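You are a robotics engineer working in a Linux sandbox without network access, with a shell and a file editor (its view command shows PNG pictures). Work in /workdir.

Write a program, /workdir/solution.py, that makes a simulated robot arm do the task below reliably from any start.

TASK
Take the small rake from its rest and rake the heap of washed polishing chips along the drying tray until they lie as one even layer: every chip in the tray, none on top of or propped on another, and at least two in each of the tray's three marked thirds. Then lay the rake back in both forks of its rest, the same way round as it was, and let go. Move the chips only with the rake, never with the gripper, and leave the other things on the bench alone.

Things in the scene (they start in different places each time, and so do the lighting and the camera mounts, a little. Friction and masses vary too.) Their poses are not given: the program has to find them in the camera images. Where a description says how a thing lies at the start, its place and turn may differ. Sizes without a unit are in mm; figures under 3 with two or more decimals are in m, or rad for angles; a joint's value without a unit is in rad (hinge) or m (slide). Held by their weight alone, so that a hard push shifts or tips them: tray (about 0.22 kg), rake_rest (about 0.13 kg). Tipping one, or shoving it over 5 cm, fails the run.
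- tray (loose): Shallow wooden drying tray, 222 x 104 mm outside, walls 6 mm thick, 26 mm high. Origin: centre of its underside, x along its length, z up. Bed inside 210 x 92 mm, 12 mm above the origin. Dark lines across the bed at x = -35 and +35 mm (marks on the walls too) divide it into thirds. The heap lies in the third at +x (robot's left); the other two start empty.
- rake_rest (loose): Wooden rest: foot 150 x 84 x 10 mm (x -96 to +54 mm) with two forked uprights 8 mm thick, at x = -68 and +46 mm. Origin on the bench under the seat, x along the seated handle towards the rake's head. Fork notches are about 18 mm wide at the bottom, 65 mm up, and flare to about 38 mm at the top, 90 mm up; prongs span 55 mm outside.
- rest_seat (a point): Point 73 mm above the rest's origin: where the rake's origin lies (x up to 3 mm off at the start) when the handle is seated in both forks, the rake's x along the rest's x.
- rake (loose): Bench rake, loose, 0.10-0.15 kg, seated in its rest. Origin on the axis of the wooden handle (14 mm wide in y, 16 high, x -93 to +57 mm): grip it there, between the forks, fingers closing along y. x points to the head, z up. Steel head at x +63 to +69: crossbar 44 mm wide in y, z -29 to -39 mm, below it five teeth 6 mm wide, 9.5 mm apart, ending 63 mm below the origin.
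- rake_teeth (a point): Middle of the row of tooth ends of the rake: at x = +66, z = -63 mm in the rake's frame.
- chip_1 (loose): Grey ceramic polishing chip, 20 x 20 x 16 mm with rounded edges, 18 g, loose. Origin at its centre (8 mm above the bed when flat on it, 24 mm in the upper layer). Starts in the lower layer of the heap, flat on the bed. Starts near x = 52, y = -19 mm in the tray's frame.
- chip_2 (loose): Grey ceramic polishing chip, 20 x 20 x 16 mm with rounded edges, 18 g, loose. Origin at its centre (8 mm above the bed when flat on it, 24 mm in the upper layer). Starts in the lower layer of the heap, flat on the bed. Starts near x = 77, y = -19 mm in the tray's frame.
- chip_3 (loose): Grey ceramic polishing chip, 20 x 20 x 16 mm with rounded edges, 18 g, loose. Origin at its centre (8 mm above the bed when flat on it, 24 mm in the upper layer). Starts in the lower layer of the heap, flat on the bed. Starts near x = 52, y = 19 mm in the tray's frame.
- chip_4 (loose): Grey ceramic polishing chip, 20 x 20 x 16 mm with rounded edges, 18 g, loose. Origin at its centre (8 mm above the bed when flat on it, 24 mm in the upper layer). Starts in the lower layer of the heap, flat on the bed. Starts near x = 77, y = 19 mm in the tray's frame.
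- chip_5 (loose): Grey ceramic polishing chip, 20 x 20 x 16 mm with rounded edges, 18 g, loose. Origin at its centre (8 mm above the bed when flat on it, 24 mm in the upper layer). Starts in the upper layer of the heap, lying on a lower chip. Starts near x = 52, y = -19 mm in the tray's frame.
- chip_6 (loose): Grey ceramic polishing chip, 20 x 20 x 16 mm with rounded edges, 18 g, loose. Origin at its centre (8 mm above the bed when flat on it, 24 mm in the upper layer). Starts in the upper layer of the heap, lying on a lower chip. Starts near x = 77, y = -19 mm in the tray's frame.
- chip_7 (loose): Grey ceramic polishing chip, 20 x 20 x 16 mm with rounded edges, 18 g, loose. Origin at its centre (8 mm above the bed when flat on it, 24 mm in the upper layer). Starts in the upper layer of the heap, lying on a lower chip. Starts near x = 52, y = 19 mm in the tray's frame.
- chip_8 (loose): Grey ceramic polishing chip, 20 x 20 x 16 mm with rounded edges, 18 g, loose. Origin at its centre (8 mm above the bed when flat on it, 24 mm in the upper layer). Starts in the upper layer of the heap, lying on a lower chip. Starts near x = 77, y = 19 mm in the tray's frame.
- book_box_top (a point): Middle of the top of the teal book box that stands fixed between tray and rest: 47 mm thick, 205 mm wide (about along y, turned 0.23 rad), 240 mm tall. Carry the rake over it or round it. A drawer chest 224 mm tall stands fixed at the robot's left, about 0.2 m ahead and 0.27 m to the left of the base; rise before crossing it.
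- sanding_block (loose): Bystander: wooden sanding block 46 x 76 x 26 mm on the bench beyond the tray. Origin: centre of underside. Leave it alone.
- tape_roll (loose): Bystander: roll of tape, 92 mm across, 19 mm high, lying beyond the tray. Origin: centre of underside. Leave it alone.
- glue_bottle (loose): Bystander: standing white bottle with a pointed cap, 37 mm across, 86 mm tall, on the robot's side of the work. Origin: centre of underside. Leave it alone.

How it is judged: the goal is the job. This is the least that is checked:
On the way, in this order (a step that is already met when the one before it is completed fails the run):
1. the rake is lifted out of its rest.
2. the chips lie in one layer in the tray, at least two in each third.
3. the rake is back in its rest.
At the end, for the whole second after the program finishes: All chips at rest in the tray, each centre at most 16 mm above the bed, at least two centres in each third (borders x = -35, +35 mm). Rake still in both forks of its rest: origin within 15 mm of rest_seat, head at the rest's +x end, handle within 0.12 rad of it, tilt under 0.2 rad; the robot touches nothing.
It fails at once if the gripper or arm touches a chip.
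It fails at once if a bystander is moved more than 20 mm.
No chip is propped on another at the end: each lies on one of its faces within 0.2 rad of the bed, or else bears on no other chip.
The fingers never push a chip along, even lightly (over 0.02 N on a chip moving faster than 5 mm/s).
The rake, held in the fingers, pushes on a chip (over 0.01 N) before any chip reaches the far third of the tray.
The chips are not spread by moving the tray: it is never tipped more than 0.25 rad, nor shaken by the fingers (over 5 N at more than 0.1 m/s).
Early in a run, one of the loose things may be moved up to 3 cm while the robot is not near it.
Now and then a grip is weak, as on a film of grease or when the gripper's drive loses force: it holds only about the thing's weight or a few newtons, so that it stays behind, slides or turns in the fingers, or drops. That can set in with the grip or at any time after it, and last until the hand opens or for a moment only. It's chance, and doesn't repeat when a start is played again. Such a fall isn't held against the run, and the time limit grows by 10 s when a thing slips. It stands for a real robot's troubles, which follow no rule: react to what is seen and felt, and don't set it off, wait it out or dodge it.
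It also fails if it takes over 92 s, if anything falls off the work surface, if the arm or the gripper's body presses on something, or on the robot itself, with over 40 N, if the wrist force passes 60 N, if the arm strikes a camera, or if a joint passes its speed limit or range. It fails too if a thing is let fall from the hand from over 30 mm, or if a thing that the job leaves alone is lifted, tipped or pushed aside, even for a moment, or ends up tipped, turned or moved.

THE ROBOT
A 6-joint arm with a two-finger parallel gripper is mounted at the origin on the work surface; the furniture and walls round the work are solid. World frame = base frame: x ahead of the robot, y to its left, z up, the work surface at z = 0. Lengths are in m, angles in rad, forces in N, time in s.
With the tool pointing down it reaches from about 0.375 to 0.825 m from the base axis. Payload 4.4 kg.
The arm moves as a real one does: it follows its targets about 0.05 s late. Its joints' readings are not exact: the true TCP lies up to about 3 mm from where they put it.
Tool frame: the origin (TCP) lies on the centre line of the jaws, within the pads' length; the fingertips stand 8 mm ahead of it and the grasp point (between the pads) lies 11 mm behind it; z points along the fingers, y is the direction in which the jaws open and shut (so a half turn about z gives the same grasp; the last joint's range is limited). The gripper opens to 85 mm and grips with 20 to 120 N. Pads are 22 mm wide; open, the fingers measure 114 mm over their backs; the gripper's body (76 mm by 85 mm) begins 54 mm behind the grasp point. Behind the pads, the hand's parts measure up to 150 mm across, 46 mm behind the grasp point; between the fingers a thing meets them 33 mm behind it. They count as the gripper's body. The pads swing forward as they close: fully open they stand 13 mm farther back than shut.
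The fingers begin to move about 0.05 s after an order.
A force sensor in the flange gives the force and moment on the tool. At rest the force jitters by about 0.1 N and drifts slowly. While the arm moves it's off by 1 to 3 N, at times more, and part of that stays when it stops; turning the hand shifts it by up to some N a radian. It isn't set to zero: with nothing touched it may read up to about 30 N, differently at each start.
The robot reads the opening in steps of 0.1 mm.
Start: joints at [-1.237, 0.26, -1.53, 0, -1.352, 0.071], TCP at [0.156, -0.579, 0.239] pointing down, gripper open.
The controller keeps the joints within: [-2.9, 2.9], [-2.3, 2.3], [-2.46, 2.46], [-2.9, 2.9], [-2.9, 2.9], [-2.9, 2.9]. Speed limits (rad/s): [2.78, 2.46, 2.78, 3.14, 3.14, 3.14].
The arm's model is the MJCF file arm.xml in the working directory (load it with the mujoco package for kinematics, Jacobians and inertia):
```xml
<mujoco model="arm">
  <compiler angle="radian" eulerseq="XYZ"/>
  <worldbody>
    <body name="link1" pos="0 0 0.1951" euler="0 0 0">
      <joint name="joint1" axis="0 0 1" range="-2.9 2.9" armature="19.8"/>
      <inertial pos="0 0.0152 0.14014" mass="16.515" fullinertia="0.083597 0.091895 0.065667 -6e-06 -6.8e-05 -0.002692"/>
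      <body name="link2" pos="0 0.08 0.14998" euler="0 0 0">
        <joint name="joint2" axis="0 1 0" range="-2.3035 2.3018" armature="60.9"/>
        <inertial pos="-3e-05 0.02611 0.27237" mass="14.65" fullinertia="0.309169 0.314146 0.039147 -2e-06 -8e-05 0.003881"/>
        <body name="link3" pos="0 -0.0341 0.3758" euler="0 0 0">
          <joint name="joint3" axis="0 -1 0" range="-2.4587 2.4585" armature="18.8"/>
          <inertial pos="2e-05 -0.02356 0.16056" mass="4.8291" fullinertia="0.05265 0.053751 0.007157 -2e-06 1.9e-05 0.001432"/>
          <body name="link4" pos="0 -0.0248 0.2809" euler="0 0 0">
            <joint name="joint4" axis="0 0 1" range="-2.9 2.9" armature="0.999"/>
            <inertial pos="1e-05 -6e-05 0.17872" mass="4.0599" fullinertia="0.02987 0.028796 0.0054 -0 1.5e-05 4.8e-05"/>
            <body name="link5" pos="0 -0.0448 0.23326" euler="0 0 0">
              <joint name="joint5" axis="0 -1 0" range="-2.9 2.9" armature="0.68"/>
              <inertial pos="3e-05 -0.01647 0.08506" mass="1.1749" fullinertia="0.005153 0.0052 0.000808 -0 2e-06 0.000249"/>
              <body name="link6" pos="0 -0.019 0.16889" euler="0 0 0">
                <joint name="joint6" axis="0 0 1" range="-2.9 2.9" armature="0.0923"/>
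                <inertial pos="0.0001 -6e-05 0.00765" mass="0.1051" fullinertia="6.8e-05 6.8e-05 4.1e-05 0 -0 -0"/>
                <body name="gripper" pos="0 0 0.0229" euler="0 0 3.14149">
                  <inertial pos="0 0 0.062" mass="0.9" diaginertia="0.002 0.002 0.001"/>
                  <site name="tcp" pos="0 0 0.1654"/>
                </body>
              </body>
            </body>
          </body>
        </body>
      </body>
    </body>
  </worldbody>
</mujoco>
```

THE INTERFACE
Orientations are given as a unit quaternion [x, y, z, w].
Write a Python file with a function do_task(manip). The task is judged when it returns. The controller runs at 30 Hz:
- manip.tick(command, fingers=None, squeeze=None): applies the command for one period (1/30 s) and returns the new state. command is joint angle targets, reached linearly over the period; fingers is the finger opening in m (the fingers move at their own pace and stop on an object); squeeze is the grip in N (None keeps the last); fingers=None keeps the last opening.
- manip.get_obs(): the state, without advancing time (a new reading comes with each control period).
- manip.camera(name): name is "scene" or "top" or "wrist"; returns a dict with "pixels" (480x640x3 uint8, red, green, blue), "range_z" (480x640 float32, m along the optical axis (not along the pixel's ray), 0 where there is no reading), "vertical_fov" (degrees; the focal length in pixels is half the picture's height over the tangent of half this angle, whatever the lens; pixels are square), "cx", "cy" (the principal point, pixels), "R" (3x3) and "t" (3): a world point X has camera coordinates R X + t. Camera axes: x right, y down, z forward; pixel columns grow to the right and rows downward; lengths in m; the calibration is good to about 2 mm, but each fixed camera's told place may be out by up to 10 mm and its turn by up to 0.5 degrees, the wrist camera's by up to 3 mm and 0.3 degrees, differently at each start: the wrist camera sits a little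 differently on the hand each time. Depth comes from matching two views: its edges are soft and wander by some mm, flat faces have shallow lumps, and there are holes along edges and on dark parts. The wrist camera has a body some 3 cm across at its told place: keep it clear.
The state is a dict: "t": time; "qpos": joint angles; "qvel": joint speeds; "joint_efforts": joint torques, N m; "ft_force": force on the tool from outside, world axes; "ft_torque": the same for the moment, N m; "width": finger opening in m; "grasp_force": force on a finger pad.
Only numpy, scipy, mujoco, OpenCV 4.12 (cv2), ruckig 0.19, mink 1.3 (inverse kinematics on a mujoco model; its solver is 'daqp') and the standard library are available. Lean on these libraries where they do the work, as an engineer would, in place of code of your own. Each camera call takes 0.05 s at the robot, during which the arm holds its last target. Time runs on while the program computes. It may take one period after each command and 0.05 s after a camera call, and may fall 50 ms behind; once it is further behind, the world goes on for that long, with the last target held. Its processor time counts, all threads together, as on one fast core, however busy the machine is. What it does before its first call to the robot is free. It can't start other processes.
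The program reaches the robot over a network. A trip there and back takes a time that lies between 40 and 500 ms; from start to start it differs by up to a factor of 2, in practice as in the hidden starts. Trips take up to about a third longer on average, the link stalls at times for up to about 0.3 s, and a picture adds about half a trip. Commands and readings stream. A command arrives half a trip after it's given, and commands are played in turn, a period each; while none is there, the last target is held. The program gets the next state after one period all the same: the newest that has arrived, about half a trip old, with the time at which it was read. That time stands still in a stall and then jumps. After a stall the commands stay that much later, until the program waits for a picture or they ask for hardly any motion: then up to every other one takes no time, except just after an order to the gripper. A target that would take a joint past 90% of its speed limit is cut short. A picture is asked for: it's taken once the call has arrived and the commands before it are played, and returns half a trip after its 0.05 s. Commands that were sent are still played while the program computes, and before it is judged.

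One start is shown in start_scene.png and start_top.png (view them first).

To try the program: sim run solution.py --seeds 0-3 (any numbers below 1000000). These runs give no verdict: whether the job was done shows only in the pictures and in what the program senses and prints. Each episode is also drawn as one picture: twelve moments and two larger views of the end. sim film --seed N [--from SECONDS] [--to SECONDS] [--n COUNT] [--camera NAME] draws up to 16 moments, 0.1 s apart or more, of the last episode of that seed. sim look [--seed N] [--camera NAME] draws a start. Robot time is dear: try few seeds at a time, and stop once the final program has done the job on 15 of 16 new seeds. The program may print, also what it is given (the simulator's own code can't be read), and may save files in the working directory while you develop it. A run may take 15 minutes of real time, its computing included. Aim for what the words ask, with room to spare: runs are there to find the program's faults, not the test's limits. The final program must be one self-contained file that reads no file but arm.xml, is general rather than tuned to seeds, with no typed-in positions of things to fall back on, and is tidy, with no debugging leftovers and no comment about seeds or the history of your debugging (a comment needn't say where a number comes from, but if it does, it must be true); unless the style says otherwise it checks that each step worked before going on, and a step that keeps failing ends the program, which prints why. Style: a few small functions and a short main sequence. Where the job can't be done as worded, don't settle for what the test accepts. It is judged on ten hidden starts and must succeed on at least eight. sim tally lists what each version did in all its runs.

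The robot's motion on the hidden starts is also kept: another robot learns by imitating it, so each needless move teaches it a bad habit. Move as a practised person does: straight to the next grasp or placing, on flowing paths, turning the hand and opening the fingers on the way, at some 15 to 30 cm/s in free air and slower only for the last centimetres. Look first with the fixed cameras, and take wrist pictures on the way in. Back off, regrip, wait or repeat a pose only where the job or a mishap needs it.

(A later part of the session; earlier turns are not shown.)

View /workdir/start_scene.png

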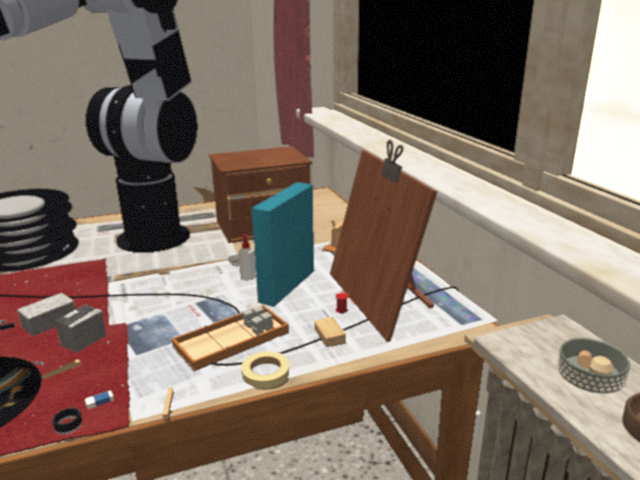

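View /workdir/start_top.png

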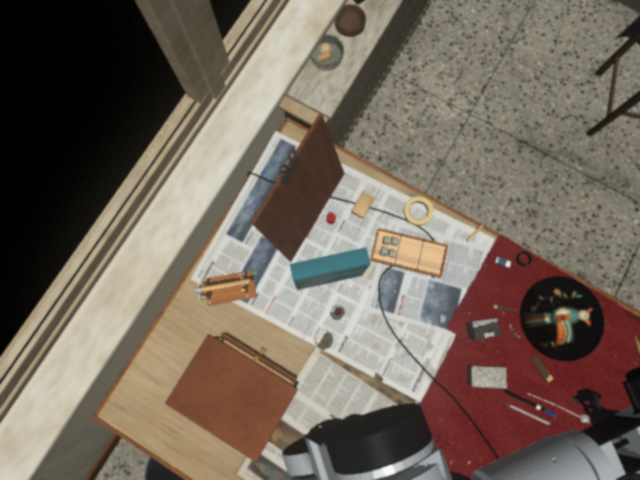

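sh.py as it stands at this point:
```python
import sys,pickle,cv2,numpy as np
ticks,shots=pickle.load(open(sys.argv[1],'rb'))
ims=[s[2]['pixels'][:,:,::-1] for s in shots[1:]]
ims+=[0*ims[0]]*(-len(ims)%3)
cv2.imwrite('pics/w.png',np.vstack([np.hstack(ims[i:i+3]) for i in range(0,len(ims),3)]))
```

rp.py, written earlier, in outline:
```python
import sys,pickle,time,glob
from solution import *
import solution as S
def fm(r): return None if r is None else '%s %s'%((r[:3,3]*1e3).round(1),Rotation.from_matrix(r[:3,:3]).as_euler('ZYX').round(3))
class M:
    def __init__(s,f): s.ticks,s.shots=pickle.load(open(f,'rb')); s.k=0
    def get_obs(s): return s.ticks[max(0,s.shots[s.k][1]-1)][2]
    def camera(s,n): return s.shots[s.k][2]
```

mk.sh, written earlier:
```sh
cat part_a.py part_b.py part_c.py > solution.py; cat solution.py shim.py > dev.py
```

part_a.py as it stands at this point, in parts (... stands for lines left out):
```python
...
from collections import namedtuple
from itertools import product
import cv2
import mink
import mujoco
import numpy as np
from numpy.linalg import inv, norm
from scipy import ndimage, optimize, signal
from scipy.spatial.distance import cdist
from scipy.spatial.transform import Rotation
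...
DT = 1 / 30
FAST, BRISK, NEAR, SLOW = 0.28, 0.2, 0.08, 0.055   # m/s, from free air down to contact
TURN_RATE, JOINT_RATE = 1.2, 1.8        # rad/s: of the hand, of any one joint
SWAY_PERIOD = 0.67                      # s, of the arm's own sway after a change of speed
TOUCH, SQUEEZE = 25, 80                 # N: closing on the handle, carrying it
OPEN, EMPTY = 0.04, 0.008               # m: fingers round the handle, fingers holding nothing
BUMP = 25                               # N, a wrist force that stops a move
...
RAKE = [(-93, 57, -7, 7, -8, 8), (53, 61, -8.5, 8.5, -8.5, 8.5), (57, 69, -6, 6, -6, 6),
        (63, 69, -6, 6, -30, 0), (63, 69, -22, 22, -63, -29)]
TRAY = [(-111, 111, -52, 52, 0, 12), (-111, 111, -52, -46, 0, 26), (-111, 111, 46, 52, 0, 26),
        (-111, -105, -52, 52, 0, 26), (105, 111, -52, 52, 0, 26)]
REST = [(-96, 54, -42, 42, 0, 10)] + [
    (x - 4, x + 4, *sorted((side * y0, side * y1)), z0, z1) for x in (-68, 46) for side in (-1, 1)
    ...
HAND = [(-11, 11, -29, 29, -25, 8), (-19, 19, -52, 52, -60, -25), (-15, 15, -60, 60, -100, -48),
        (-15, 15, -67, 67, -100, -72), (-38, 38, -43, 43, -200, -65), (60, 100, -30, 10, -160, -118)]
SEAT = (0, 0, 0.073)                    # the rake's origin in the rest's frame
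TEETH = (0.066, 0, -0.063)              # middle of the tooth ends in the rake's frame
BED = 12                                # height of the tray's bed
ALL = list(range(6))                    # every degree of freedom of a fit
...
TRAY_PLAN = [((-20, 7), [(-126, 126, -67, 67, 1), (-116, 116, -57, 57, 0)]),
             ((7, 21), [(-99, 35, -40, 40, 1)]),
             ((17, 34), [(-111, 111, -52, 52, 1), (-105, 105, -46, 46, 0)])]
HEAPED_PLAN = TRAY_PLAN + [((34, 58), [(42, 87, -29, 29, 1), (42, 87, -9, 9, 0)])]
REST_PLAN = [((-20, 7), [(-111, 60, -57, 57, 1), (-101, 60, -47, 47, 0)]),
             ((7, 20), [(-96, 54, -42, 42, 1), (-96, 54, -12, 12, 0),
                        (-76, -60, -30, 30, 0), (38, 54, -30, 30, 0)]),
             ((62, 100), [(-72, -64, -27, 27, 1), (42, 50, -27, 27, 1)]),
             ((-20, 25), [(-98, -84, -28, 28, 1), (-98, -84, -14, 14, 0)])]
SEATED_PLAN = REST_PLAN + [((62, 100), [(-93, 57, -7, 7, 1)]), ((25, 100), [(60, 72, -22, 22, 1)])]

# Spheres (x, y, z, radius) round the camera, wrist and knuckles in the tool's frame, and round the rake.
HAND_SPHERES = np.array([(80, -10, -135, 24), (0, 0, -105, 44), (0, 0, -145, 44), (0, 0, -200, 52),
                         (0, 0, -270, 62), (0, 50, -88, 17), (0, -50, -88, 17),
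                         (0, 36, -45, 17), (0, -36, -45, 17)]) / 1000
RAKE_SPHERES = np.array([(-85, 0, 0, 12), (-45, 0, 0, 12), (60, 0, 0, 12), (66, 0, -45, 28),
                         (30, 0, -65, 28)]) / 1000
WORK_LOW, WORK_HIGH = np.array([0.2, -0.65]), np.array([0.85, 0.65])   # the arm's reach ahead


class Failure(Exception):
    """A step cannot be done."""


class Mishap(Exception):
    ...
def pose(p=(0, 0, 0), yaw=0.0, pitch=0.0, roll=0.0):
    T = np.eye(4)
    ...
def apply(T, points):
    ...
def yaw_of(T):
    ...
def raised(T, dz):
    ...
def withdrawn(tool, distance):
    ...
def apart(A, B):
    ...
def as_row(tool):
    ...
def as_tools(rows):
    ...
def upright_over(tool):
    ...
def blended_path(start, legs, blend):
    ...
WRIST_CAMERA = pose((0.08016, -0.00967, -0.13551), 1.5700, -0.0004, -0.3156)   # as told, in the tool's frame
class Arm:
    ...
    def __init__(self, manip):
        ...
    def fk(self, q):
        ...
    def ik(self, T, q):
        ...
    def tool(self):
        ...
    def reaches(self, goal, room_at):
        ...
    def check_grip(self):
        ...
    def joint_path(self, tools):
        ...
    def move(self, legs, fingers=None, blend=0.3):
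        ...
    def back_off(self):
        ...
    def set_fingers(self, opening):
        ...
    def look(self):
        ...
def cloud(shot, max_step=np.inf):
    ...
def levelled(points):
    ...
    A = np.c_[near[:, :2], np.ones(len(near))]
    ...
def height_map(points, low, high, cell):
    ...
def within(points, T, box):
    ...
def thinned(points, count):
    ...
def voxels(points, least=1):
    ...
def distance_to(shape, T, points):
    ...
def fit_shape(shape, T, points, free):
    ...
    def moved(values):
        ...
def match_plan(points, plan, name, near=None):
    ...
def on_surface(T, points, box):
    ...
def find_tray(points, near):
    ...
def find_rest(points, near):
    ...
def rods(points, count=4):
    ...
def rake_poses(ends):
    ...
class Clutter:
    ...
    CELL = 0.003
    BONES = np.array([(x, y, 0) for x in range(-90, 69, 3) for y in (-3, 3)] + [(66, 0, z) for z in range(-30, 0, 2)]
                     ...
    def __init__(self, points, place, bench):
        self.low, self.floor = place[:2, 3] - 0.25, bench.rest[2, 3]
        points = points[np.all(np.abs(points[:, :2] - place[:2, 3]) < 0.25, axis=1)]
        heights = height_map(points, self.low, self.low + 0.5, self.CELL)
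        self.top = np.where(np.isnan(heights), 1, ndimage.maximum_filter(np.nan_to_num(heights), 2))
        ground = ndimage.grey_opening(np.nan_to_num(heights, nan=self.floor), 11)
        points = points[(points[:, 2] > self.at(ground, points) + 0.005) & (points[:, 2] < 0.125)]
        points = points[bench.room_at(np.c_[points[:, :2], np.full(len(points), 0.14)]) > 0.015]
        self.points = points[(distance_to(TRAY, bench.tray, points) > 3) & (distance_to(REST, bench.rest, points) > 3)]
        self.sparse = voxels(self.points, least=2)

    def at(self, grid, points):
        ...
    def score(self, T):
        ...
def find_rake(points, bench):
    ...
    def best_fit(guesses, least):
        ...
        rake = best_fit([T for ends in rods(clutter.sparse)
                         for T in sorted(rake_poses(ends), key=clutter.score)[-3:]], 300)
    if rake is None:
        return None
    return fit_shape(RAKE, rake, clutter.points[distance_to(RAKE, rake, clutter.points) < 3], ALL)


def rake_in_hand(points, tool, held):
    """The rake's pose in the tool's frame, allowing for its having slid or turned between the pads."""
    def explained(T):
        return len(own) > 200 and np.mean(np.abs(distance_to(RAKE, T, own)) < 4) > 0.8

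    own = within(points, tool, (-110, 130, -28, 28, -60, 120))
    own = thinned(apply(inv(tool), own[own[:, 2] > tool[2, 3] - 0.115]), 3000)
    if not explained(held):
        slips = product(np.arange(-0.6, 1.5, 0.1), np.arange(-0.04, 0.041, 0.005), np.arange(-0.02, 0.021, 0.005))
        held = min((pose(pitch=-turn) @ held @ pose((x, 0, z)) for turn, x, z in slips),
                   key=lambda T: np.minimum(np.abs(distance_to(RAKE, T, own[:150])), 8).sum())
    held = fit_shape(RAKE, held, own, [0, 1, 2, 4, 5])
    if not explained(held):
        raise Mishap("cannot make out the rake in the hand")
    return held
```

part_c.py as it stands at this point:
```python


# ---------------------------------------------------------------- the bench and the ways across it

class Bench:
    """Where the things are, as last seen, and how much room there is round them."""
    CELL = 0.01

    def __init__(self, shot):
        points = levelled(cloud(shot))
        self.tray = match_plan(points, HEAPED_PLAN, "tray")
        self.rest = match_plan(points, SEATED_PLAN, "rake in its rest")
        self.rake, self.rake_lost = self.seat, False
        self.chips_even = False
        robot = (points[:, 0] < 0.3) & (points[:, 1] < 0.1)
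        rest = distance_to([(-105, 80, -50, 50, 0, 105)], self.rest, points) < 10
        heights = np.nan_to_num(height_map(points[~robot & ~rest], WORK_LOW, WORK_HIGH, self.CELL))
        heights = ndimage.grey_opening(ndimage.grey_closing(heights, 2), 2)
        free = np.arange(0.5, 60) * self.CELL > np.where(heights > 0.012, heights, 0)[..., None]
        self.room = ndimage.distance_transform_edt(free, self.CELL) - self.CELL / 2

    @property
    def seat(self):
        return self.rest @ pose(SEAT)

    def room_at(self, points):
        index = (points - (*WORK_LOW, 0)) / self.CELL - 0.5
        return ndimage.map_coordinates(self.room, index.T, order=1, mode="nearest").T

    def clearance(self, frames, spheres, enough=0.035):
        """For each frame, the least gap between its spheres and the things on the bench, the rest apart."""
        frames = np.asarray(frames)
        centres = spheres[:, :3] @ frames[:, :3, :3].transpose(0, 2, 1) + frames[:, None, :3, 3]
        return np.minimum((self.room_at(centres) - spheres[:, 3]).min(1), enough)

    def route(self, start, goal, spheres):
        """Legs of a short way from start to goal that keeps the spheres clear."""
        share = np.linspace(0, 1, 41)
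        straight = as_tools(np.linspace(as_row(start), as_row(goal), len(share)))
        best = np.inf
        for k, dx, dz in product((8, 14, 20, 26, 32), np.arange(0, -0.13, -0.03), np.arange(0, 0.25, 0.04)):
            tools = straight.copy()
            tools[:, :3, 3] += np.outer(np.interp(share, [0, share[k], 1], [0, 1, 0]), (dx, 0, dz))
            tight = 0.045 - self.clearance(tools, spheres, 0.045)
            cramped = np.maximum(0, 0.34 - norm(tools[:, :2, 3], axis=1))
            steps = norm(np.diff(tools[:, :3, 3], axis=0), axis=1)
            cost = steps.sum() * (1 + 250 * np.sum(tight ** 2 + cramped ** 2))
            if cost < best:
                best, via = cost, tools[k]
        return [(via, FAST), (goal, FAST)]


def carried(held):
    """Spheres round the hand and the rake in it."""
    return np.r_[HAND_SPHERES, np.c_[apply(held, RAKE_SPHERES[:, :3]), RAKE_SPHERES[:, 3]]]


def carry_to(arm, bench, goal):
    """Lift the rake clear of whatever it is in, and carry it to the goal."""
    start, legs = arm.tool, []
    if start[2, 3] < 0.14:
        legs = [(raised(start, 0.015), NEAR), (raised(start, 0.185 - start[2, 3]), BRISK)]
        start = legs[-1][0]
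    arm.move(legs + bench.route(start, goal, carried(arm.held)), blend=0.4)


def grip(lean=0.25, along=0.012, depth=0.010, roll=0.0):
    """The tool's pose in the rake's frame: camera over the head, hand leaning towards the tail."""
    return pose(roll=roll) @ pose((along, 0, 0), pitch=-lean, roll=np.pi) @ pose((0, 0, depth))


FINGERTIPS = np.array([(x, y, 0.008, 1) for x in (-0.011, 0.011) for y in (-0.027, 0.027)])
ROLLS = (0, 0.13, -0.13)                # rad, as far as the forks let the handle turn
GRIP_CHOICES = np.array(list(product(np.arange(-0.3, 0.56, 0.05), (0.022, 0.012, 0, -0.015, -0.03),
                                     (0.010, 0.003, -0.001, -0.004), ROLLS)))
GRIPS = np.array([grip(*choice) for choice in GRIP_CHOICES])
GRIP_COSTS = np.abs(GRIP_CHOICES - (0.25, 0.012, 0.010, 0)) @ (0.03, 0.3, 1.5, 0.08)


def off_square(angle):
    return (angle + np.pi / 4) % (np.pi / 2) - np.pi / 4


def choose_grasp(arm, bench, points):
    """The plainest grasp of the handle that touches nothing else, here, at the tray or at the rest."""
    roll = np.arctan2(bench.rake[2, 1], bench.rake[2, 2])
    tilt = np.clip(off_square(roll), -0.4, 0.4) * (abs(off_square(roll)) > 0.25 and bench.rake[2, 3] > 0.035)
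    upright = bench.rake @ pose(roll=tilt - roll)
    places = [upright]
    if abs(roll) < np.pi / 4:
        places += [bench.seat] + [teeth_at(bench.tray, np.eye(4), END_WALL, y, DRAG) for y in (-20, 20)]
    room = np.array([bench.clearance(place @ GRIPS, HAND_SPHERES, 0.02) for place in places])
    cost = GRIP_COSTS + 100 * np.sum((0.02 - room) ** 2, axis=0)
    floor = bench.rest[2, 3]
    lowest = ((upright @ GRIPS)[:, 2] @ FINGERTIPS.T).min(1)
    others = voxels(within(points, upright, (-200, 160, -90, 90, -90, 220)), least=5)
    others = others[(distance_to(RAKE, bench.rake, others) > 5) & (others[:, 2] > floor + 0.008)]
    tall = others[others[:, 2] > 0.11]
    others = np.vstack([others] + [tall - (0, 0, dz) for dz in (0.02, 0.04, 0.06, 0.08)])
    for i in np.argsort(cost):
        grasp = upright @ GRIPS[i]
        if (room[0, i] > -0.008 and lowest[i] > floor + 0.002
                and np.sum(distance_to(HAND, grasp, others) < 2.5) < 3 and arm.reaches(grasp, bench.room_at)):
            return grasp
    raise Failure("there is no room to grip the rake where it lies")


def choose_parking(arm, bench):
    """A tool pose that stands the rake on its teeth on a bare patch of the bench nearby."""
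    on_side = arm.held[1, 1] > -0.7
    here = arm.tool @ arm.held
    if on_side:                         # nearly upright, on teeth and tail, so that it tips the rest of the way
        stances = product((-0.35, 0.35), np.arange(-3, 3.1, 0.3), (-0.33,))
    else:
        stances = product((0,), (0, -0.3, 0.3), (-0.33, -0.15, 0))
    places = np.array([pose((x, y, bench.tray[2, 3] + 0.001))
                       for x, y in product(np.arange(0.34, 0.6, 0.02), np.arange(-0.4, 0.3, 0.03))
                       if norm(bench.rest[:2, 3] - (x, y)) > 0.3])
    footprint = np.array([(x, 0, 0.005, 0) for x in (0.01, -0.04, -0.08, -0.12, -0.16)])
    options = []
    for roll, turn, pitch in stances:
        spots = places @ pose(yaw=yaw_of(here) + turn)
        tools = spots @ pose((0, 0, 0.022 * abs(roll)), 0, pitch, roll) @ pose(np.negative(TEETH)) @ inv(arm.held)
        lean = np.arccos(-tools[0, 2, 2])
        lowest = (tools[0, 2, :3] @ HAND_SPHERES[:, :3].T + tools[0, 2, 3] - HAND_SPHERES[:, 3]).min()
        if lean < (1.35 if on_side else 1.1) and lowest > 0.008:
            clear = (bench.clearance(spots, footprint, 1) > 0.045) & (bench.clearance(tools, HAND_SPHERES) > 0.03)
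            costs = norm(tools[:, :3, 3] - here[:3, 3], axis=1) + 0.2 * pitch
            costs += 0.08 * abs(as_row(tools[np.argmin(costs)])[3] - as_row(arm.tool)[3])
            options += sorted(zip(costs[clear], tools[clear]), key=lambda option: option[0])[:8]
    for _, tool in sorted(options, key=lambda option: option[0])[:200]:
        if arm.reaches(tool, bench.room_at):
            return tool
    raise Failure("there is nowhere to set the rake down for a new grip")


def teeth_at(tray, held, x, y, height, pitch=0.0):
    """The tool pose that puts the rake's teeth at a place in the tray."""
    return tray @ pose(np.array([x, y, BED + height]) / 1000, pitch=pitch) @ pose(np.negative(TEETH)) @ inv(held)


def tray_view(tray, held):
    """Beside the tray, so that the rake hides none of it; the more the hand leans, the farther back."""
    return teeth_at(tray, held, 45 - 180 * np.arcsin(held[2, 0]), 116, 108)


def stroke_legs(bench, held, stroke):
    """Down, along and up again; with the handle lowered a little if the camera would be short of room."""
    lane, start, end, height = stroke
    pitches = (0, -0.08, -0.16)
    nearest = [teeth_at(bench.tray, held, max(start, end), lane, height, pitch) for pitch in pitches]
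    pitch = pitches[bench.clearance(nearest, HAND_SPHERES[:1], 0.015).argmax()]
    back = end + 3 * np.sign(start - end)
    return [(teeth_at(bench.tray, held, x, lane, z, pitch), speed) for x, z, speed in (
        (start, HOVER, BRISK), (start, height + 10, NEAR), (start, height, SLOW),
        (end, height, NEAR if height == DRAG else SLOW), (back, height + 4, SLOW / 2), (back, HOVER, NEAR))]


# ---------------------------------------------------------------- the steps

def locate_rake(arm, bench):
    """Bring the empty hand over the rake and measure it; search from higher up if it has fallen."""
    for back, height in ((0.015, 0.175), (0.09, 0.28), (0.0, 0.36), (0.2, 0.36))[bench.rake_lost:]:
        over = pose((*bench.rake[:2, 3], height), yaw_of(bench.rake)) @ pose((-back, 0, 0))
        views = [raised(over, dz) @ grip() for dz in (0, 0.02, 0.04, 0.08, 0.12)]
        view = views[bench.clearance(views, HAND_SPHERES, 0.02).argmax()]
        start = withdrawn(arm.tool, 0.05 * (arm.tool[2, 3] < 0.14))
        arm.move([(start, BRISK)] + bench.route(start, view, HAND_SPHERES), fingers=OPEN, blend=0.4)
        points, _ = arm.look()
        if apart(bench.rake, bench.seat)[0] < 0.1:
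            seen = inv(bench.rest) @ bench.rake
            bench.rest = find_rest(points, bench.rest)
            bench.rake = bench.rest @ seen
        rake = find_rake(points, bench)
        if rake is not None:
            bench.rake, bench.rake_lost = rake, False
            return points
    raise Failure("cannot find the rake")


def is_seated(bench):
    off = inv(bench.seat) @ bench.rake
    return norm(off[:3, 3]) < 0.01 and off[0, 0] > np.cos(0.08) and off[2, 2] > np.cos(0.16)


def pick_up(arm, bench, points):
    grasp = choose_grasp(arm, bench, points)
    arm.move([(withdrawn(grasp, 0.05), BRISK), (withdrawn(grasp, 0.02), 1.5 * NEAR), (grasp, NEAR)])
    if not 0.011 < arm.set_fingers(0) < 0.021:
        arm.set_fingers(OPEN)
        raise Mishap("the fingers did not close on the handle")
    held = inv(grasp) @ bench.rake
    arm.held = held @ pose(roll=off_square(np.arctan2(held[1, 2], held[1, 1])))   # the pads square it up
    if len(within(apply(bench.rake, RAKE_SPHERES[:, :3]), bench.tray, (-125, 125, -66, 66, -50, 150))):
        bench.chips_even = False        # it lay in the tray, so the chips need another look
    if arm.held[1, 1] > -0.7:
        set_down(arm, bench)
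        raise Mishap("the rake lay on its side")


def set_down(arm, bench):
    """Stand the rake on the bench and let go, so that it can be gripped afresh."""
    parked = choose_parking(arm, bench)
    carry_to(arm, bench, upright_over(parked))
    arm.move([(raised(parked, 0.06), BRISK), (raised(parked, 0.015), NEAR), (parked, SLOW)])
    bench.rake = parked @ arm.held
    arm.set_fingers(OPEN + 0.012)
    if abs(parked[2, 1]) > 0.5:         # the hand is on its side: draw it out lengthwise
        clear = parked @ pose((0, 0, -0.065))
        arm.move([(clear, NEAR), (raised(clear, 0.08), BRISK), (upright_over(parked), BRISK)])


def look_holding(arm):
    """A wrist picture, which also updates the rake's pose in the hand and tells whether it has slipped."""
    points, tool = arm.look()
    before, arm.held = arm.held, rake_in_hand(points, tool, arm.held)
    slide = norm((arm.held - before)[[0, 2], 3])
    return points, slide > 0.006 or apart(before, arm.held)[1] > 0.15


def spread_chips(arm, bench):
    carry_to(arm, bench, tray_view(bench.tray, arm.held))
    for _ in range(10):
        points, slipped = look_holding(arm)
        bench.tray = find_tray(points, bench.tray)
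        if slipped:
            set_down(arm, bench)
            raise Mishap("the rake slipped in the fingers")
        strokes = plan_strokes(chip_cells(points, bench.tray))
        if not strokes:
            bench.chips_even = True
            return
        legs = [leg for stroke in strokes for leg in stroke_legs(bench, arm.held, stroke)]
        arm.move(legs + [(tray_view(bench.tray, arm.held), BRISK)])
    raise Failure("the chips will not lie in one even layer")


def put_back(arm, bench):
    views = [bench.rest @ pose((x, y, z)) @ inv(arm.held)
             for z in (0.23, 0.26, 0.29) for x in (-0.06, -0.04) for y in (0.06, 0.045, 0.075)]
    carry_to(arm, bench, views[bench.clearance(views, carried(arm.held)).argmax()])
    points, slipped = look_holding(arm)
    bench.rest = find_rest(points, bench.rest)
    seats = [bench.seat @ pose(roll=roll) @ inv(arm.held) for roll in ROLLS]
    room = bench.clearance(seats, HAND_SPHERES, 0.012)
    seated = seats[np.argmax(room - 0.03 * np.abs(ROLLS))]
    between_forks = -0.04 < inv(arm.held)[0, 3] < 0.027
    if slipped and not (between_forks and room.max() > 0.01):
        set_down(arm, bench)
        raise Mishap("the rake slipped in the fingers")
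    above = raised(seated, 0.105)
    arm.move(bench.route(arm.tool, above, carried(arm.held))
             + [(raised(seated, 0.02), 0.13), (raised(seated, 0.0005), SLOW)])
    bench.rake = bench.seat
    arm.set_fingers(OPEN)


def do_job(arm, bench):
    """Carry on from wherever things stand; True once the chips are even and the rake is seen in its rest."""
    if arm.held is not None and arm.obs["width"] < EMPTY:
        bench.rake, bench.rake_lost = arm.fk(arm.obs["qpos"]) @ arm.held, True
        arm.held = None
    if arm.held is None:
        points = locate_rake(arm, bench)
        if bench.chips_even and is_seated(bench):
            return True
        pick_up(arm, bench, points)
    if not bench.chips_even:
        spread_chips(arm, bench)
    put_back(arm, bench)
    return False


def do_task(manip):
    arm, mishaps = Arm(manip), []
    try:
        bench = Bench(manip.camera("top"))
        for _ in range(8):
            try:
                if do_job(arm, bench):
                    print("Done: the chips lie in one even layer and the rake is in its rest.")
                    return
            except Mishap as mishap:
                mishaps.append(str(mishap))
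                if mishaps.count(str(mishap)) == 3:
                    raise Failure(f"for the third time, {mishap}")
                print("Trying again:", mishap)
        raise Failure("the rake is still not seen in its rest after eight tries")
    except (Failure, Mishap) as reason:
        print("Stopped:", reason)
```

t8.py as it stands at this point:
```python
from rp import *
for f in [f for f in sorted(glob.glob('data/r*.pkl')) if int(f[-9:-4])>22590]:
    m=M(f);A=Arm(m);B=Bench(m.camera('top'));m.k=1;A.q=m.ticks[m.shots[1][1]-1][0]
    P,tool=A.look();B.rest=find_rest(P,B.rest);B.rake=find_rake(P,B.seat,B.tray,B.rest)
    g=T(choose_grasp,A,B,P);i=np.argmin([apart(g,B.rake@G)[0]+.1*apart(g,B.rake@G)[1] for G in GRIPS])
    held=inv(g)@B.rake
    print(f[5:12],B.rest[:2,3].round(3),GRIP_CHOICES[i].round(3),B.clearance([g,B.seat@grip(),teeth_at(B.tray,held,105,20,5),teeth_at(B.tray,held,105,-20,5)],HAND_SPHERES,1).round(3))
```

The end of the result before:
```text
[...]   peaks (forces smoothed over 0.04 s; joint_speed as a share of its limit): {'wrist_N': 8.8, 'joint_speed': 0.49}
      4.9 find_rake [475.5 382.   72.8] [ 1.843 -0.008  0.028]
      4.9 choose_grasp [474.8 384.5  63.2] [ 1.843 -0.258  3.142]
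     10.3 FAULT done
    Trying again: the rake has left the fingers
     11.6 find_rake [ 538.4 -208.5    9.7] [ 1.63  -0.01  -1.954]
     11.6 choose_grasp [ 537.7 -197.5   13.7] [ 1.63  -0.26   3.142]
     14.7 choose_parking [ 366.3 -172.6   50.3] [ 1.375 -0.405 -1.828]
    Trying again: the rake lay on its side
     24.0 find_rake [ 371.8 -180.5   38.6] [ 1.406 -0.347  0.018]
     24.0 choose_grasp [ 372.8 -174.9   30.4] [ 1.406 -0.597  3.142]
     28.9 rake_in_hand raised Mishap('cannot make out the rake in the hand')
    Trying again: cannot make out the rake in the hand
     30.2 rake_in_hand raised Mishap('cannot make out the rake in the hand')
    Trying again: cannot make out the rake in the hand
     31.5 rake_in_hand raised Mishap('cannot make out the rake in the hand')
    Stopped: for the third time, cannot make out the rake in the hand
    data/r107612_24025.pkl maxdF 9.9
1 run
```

```bash
cd /workdir; python sh.py data/*_24025.pkl; cat > t14.py <<'E'
from rp import *
m=M(glob.glob('data/*_24025.pkl')[0]);A=Arm(m);m.k=4
P,tool=A.look();held=inv(grip(.25,.003))
own = within(P, tool, (-110, 130, -28, 28, -60, 120));own=apply(inv(tool), own[own[:, 2] > tool[2, 3] - 0.115])
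d=np.abs(distance_to(RAKE,held,own));print(tool[:3,3],len(own),np.mean(d<4));b=own[d>4];print(np.percentile(b,[5,50,95],axis=0),np.percentile(apply(tool,b),[5,50,95],axis=0))
for s in(1,-1):
  for dep in (0,-.004):
    held=inv(grip(.2,0,dep))@pose(roll=s*np.pi/2)
    for roll in(-.35,.35):
        T_=pose((0,0,.022*.35+.003),0,-.33,roll)@pose(np.negative(TEETH))@inv(held);print(np.arccos(-T_[2,2]).round(2),(T_[2,:3]@HAND_SPHERES[:,:3].T+T_[2,3]-HAND_SPHERES[:,3]).round(3),apply(T_,np.array([0,0,-.357]))[2])
E
python t14.py
```

View /workdir/pics/w.png

```text
[ 0.52808861 -0.16434512  0.17804273] 24538 0.4061863232537289
[[ 0.07676458 -0.02461583 -0.03539704]
 [ 0.09785784 -0.00981977  0.00171389]
 [ 0.10676187  0.01137329  0.09046043]] [[ 0.52416547 -0.07362602  0.10979776]
 [ 0.54022439 -0.07004924  0.20096729]
 [ 0.56346335 -0.06431523  0.23725792]]
1.96 [-0.019 -0.039 -0.054 -0.083 -0.12   0.039 -0.05   0.043 -0.021] -0.09118317575513782
1.31 [0.077 0.028 0.038 0.044 0.052 0.095 0.006 0.072 0.008] 0.13581850582590846
1.96 [-0.02  -0.04  -0.056 -0.085 -0.121  0.038 -0.051  0.042 -0.022] -0.09271240350563337
1.31 [0.078 0.029 0.039 0.045 0.053 0.096 0.007 0.073 0.009] 0.1368327142836039
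1.31 [0.095 0.028 0.038 0.044 0.052 0.006 0.095 0.008 0.072] 0.13581850582590851
1.96 [-0.001 -0.039 -0.054 -0.083 -0.12  -0.05   0.039 -0.021  0.043] -0.09118317575513776
1.31 [0.096 0.029 0.039 0.045 0.053 0.007 0.096 0.009 0.073] 0.13683271428360397
1.96 [-0.003 -0.04  -0.056 -0.085 -0.121 -0.051  0.038 -0.022  0.042] -0.09271240350563331
```

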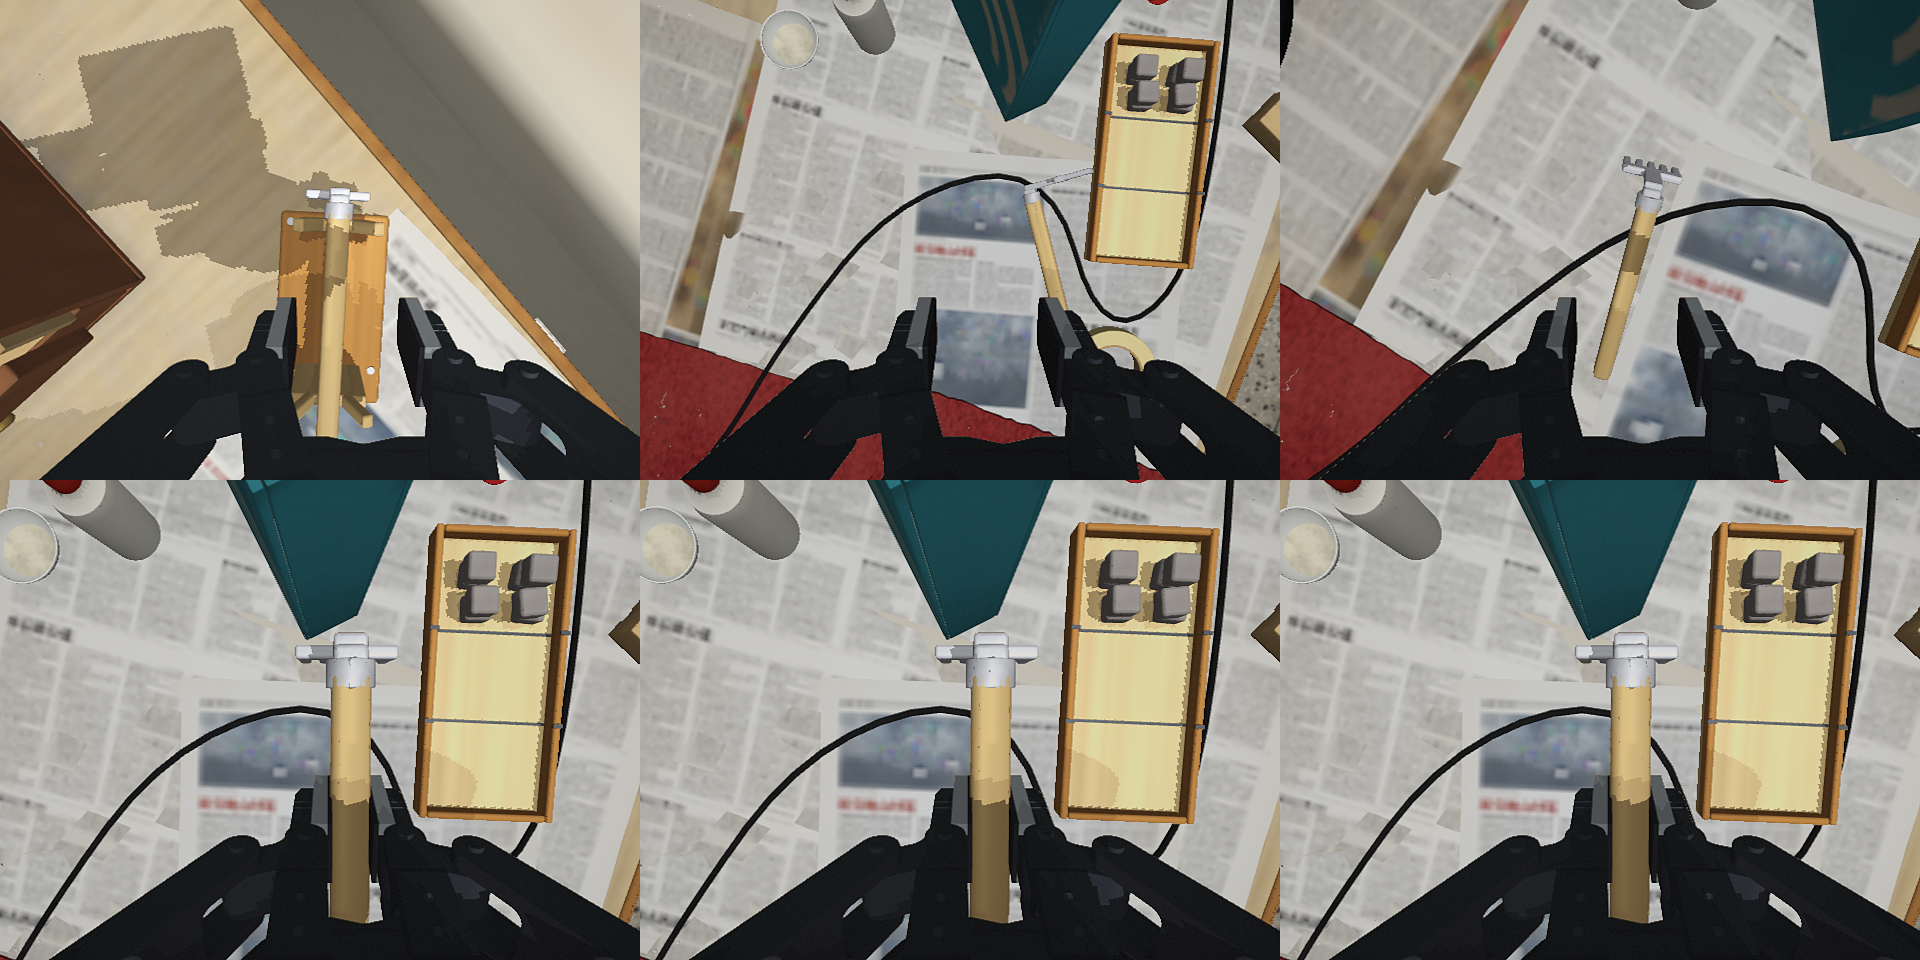

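```bash
cd /workdir; python - <<'E'
s=open('part_a.py').read()
old=s[s.index("RAKE_SPHERES ="):s.index("WORK_LOW, WORK_HIGH =")]
s=s.replace(old,"""RAKE_SPHERES = np.array([(-85, 0, 0, 12), (-45, 0, 0, 12), (60, 12, 0, 14), (60, -12, 0, 14)]) / 1000
HANGING_SPHERES = np.r_[RAKE_SPHERES, np.array([(66, 0, -45, 24), (30, 0, -65, 28)]) / 1000]
""")
s=s.replace("< 4) > 0.8","< 4) > 0.75")
s=s.replace("bench.room_at(np.c_[points[:, :2], np.full(len(points), 0.14)]) > 0.015]","bench.away_from_tall(points)]")
open('part_a.py','w').write(s)
s=open('part_c.py').read()
s=s.replace("""    def clearance(""","""    def away_from_tall(self, points):
        return self.room_at(np.c_[points[:, :2], np.full(len(points), 0.14)]) > 0.015

    def clearance(""")
old=s[s.index("        best = np.inf\n        for k, dx"):s.index("def carry_to")]
s=s.replace(old,'''        length, (first, last) = apart(start, goal)[0], self.clearance([start, goal], spheres, 1) - 0.005
        wanted = np.minimum(0.04, np.minimum(first + 0.3 * length * share, last + 0.3 * length * (1 - share)))
        best = np.inf
        for dx, dy, dz, k in product((0, -0.03, 0.03, -0.06, -0.09, -0.12), (0, -0.04),
                                     np.arange(0, 0.25, 0.04), (20, 8, 14, 26, 32)):
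            tools = straight.copy()
            tools[:, :3, 3] += np.outer(np.interp(share, [0, share[k], 1], [0, 1, 0]), (dx, dy, dz))
            travel = norm(np.diff(tools[:, :3, 3], axis=0), axis=1).sum()
            if travel < best:
                tight = wanted - self.clearance(tools, spheres, wanted)
                cramped = np.maximum(0, 0.34 - norm(tools[:, :2, 3], axis=1))
                cost = travel * (1 + 250 * np.sum(tight ** 2 + cramped ** 2))
                if cost < best:
                    best, via = cost, tools[k]
        return [(via, speed), (goal, speed)]


def carried(held, rake=HANGING_SPHERES):
    """Spheres round the hand and the rake in it."""
    return np.r_[HAND_SPHERES, np.c_[apply(held, rake[:, :3]), rake[:, 3]]]


''')
s=s.replace("def route(self, start, goal, spheres):","def route(self, start, goal, spheres, speed=FAST):")
old=s[s.index("def tray_view"):s.index("def stroke_legs")]
s=s.replace(old,'''def tray_view(bench, held):
    """Beside the tray, so that the rake hides none of it; the more the hand leans, the farther back."""
    x = 45 - 180 * np.arcsin(held[2, 0])
    views = [teeth_at(bench.tray, held, x - back, 116 + back / 6, 108 + 0.8 * back) for back in (0, 15, 30, 45, 60)]
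    return views[bench.clearance(views, carried(held, RAKE_SPHERES), 0.04).argmax()]


''')
s=s.replace("tray_view(bench.tray, arm.held))\n    for","tray_view(bench, arm.held))\n    for")
s=s.replace("""        arm.move(legs + [(tray_view(bench.tray, arm.held), BRISK)])
""","""        spheres = carried(arm.held, RAKE_SPHERES)
        arm.move(bench.route(arm.tool, legs[0][0], spheres, BRISK) + legs[1:]
                 + bench.route(legs[-1][0], tray_view(bench, arm.held), spheres, BRISK))
""")
s=s.replace("def look_holding(arm):","def look_holding(arm, bench):").replace("look_holding(arm)","look_holding(arm, bench)")
s=s.replace("""    before, arm.held = arm.held, rake_in_hand(points, tool, arm.held)
""","""    near = within(points, tool, (-110, 130, -28, 28, -60, 120))
    near = near[bench.away_from_tall(near) & (near[:, 2] > tool[2, 3] - 0.115)]
    before, arm.held = arm.held, rake_in_hand(thinned(apply(inv(tool), near), 3000), arm.held)
""")
s=s.replace("(-0.35, 0.35), np.arange","(-0.42, 0.42), np.arange").replace("lowest > 0.008","lowest > 0.006")
open('part_c.py','w').write(s)
s=open('part_a.py').read()
s=s.replace("""    own = within(points, tool, (-110, 130, -28, 28, -60, 120))
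    own = thinned(apply(inv(tool), own[own[:, 2] > tool[2, 3] - 0.115]), 3000)
""","").replace("def rake_in_hand(points, tool, held):","def rake_in_hand(own, held):").replace("The rake's pose in the tool's frame, allowing for its having slid or turned between the pads.","The rake's pose from its points in the tool's frame; it may have slid or turned between the pads.")
open('part_a.py','w').write(s)
E
sh mk.sh; cat > t15.py <<'E'
"nominal motion over all recorded layouts, with a perfect fake robot"
from rp import *
class Fake:
    def __init__(s,q): s.o={'qpos':q,'ft_force':np.zeros(3),'width':.014,'grasp_force':30,'t':0}; s.Q=[]
    def get_obs(s): return s.o
    def tick(s,q,f=None,sq=None):
        s.Q.append(q.copy());s.o=dict(s.o,qpos=q.copy());return s.o
seen=set()
for f in sorted(glob.glob('data/r*.pkl')):
    if f[5:12] in seen: continue
    seen.add(f[5:12]);m=M(f);B=Bench(m.camera('top'));F=Fake(m.ticks[0][2]['qpos']);A=Arm(F);out=[]
    def rep(n,sp):
        Ts=np.array([A.fk(q) for q in F.Q]);out.append('%s %.1fs c%3.0f z%.2f'%(n,len(Ts)/30,1e3*B.clearance(Ts,sp,1).min(),Ts[:,2,3].max()));F.Q=[]
    view=pose((*B.rake[:2,3],.175),yaw_of(B.rake))@pose((-.015,0,0))@grip()
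    A.move(B.route(A.tool,view,HAND_SPHERES),blend=.4);rep('go',HAND_SPHERES)
    g=choose_grasp(A,B,np.zeros((0,3)));A.move([(withdrawn(g,.05),BRISK),(g,NEAR)]);rep('grasp',HAND_SPHERES);A.held=inv(g)@B.rake
    sp=carried(A.held,RAKE_SPHERES)
    t=time.process_time();carry_to(A,B,tray_view(B,A.held));rep('carry',sp)
    legs=[l for st in(Stroke(-20,98,-10,20),Stroke(20,98,-10,20)) for l in stroke_legs(B,A.held,st)]
    A.move(B.route(A.tool,legs[0][0],sp,BRISK)+legs[1:]+B.route(legs[-1][0],tray_view(B,A.held),sp,BRISK));rep('skim',sp)
    legs=stroke_legs(B,A.held,Stroke(20,96,-7,5))
    A.move(B.route(A.tool,legs[0][0],sp,BRISK)+legs[1:]+B.route(legs[-1][0],tray_view(B,A.held),sp,BRISK));rep('drag',sp)
    views=[B.rest@pose((x,y,z))@inv(A.held) for z in (0.23, 0.26, 0.29) for x in (-0.06, -0.04) for y in (0.06, 0.045, 0.075)]
    carry_to(A,B,views[B.clearance(views,carried(A.held)).argmax()]);rep('back',sp)
    A.move(B.route(A.tool,raised(g,.105),carried(A.held))+[(g,.1)]);rep('place',sp)
    print(f[5:12],B.rest[:2,3].round(2),B.tray[:2,3].round(2),' | '.join(out))
E
python t15.py;  python t11.py | grep -c nowhere
```

```text
r033889 [0.43 0.3 ] [ 0.57 -0.24] go 4.0s c 33 z0.24 | grasp 1.5s c 19 z0.17 | carry 3.6s c 19 z0.22 | skim 8.2s c 36 z0.18 | drag 4.4s c 29 z0.18 | back 2.7s c 45 z0.28 | place 2.2s c 19 z0.28
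r044516 [0.43 0.36] [ 0.5  -0.23] go 4.2s c 31 z0.24 | grasp 1.5s c 29 z0.17 | carry 3.8s c 29 z0.22 | skim 8.2s c 43 z0.18 | drag 4.4s c 28 z0.18 | back 3.0s c 58 z0.28 | place 2.1s c 29 z0.28
r046961 [0.38 0.21] [ 0.58 -0.23] go 3.7s c 42 z0.24 | grasp 1.5s c 18 z0.17 | carry 3.2s c 18 z0.21 | skim 8.2s c 43 z0.18 | drag 4.4s c 28 z0.18 | back 2.3s c 61 z0.28 | place 2.2s c 18 z0.28
r052426 [0.46 0.31] [ 0.5  -0.22] go 4.2s c 34 z0.26 | grasp 1.5s c 55 z0.17 | carry 3.7s c 34 z0.18 | skim 8.2s c 31 z0.18 | drag 4.4s c 28 z0.18 | back 2.6s c 40 z0.23 | place 2.0s c 44 z0.22
r053999 [0.5  0.28] [ 0.57 -0.23] go 4.2s c 40 z0.29 | grasp 1.5s c 47 z0.17 | carry 3.7s c 19 z0.25 | skim 8.2s c 43 z0.18 | drag 4.4s c 28 z0.18 | back 2.5s c 38 z0.24 | place 2.2s c 31 z0.22
r054456 [0.43 0.31] [ 0.57 -0.24] go 4.1s c 36 z0.25 | grasp 1.5s c 29 z0.17 | carry 3.9s c 29 z0.28 | skim 8.2s c 39 z0.18 | drag 4.4s c 29 z0.18 | back 2.7s c 45 z0.28 | place 2.2s c 29 z0.28
r054761 [0.45 0.31] [ 0.59 -0.21] go 4.1s c 36 z0.27 | grasp 1.5s c 43 z0.17 | carry 3.8s c 39 z0.25 | skim 8.2s c 30 z0.18 | drag 4.4s c 22 z0.18 | back 2.7s c 39 z0.23 | place 2.0s c 43 z0.22
r061422 [0.49 0.3 ] [ 0.57 -0.26] go 4.2s c 41 z0.29 | grasp 1.5s c 51 z0.17 | carry 3.8s c 42 z0.22 | skim 8.2s c 43 z0.18 | drag 4.4s c 28 z0.18 | back 2.7s c 43 z0.24 | place 2.0s c 51 z0.22
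r063144 [0.5  0.31] [ 0.46 -0.21] go 4.2s c 33 z0.26 | grasp 1.5s c 23 z0.17 | carry 3.6s c 23 z0.18 | skim 8.2s c 31 z0.18 | drag 4.4s c 28 z0.18 | back 2.6s c 38 z0.22 | place 2.0s c 23 z0.22
r063323 [0.48 0.3 ] [ 0.57 -0.24] go 4.2s c 37 z0.26 | grasp 1.5s c 56 z0.17 | carry 3.6s c 41 z0.22 | skim 8.2s c 43 z0.18 | drag 4.4s c 28 z0.18 | back 2.7s c 48 z0.23 | place 2.0s c 48 z0.22
r075935 [0.49 0.34] [ 0.55 -0.27] go 4.3s c 37 z0.27 | grasp 1.5s c 20 z0.17 | carry 4.0s c 14 z0.25 | skim 8.2s c 43 z0.18 | drag 4.4s c 28 z0.18 | back 3.0s c 38 z0.24 | place 2.0s c 14 z0.22
r077946 [0.46 0.4 ] [ 0.56 -0.22] go 4.4s c 38 z0.24 | grasp 1.5s c 20 z0.17 | carry 4.0s c -4 z0.22 | skim 8.3s c 40 z0.18 | drag 4.5s c 28 z0.18 | back 3.0s c 44 z0.25 | place 2.1s c -4 z0.25
r078497 [0.45 0.32] [ 0.61 -0.23] go 4.2s c 41 z0.26 | grasp 1.5s c 39 z0.17 | carry 3.9s c 38 z0.25 | skim 8.2s c 43 z0.18 | drag 4.4s c 28 z0.18 | back 2.9s c 35 z0.24 | place 2.0s c 39 z0.22
r087778 [0.45 0.25] [ 0.54 -0.23] go 3.9s c 34 z0.26 | grasp 1.5s c 48 z0.17 | carry 3.4s c 28 z0.22 | skim 8.2s c 38 z0.18 | drag 4.4s c 29 z0.18 | back 2.3s c 43 z0.22 | place 2.0s c 27 z0.22
r090682 [0.42 0.36] [ 0.6  -0.21] go 4.2s c 27 z0.24 | grasp 1.5s c 13 z0.17 | carry 3.8s c 13 z0.25 | skim 8.2s c 32 z0.18 | drag 4.4s c 28 z0.18 | back 2.8s c 42 z0.28 | place 2.2s c 13 z0.28
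r092318 [0.48 0.31] [ 0.6  -0.26] go 4.2s c 41 z0.26 | grasp 1.5s c 39 z0.17 | carry 3.8s c 39 z0.25 | skim 8.2s c 43 z0.18 | drag 4.4s c 28 z0.18 | back 2.8s c 44 z0.23 | place 2.0s c 39 z0.22
r092828 [0.41 0.26] [ 0.44 -0.19] go 3.9s c 33 z0.24 | grasp 1.5s c 27 z0.17 | carry 3.3s c 27 z0.21 | skim 8.2s c 40 z0.18 | drag 4.4s c 28 z0.18 | back 2.4s c 68 z0.28 | place 2.1s c 27 z0.28
r096258 [0.42 0.3 ] [ 0.55 -0.23] go 4.0s c 19 z0.24 | grasp 1.5s c 13 z0.17 | carry 3.6s c 13 z0.22 | skim 8.2s c 36 z0.18 | drag 4.4s c 29 z0.18 | back 2.7s c 51 z0.28 | place 2.2s c 13 z0.28
r101964 [0.43 0.3 ] [ 0.42 -0.19] go 4.0s c 37 z0.24 | grasp 1.5s c 23 z0.17 | carry 3.5s c 23 z0.25 | skim 8.2s c 40 z0.18 | drag 4.4s c 28 z0.18 | back 2.6s c 62 z0.28 | place 2.1s c 23 z0.28
r107612 [0.48 0.39] [ 0.66 -0.13] go 4.5s c 25 z0.26 | grasp 1.5s c 19 z0.17 | carry 4.4s c  1 z0.39 | skim 8.3s c 25 z0.18 | drag 4.6s c 25 z0.18 | back 3.5s c 34 z0.40 | place 2.0s c  1 z0.22
r127583 [0.53 0.36] [ 0.52 -0.22] go 4.4s c 29 z0.26 | grasp 1.5s c 16 z0.17 | carry 3.9s c -4 z0.22 | skim 8.2s c 32 z0.18 | drag 4.5s c 28 z0.18 | back 2.9s c 30 z0.22 | place 2.0s c -4 z0.22
7
```

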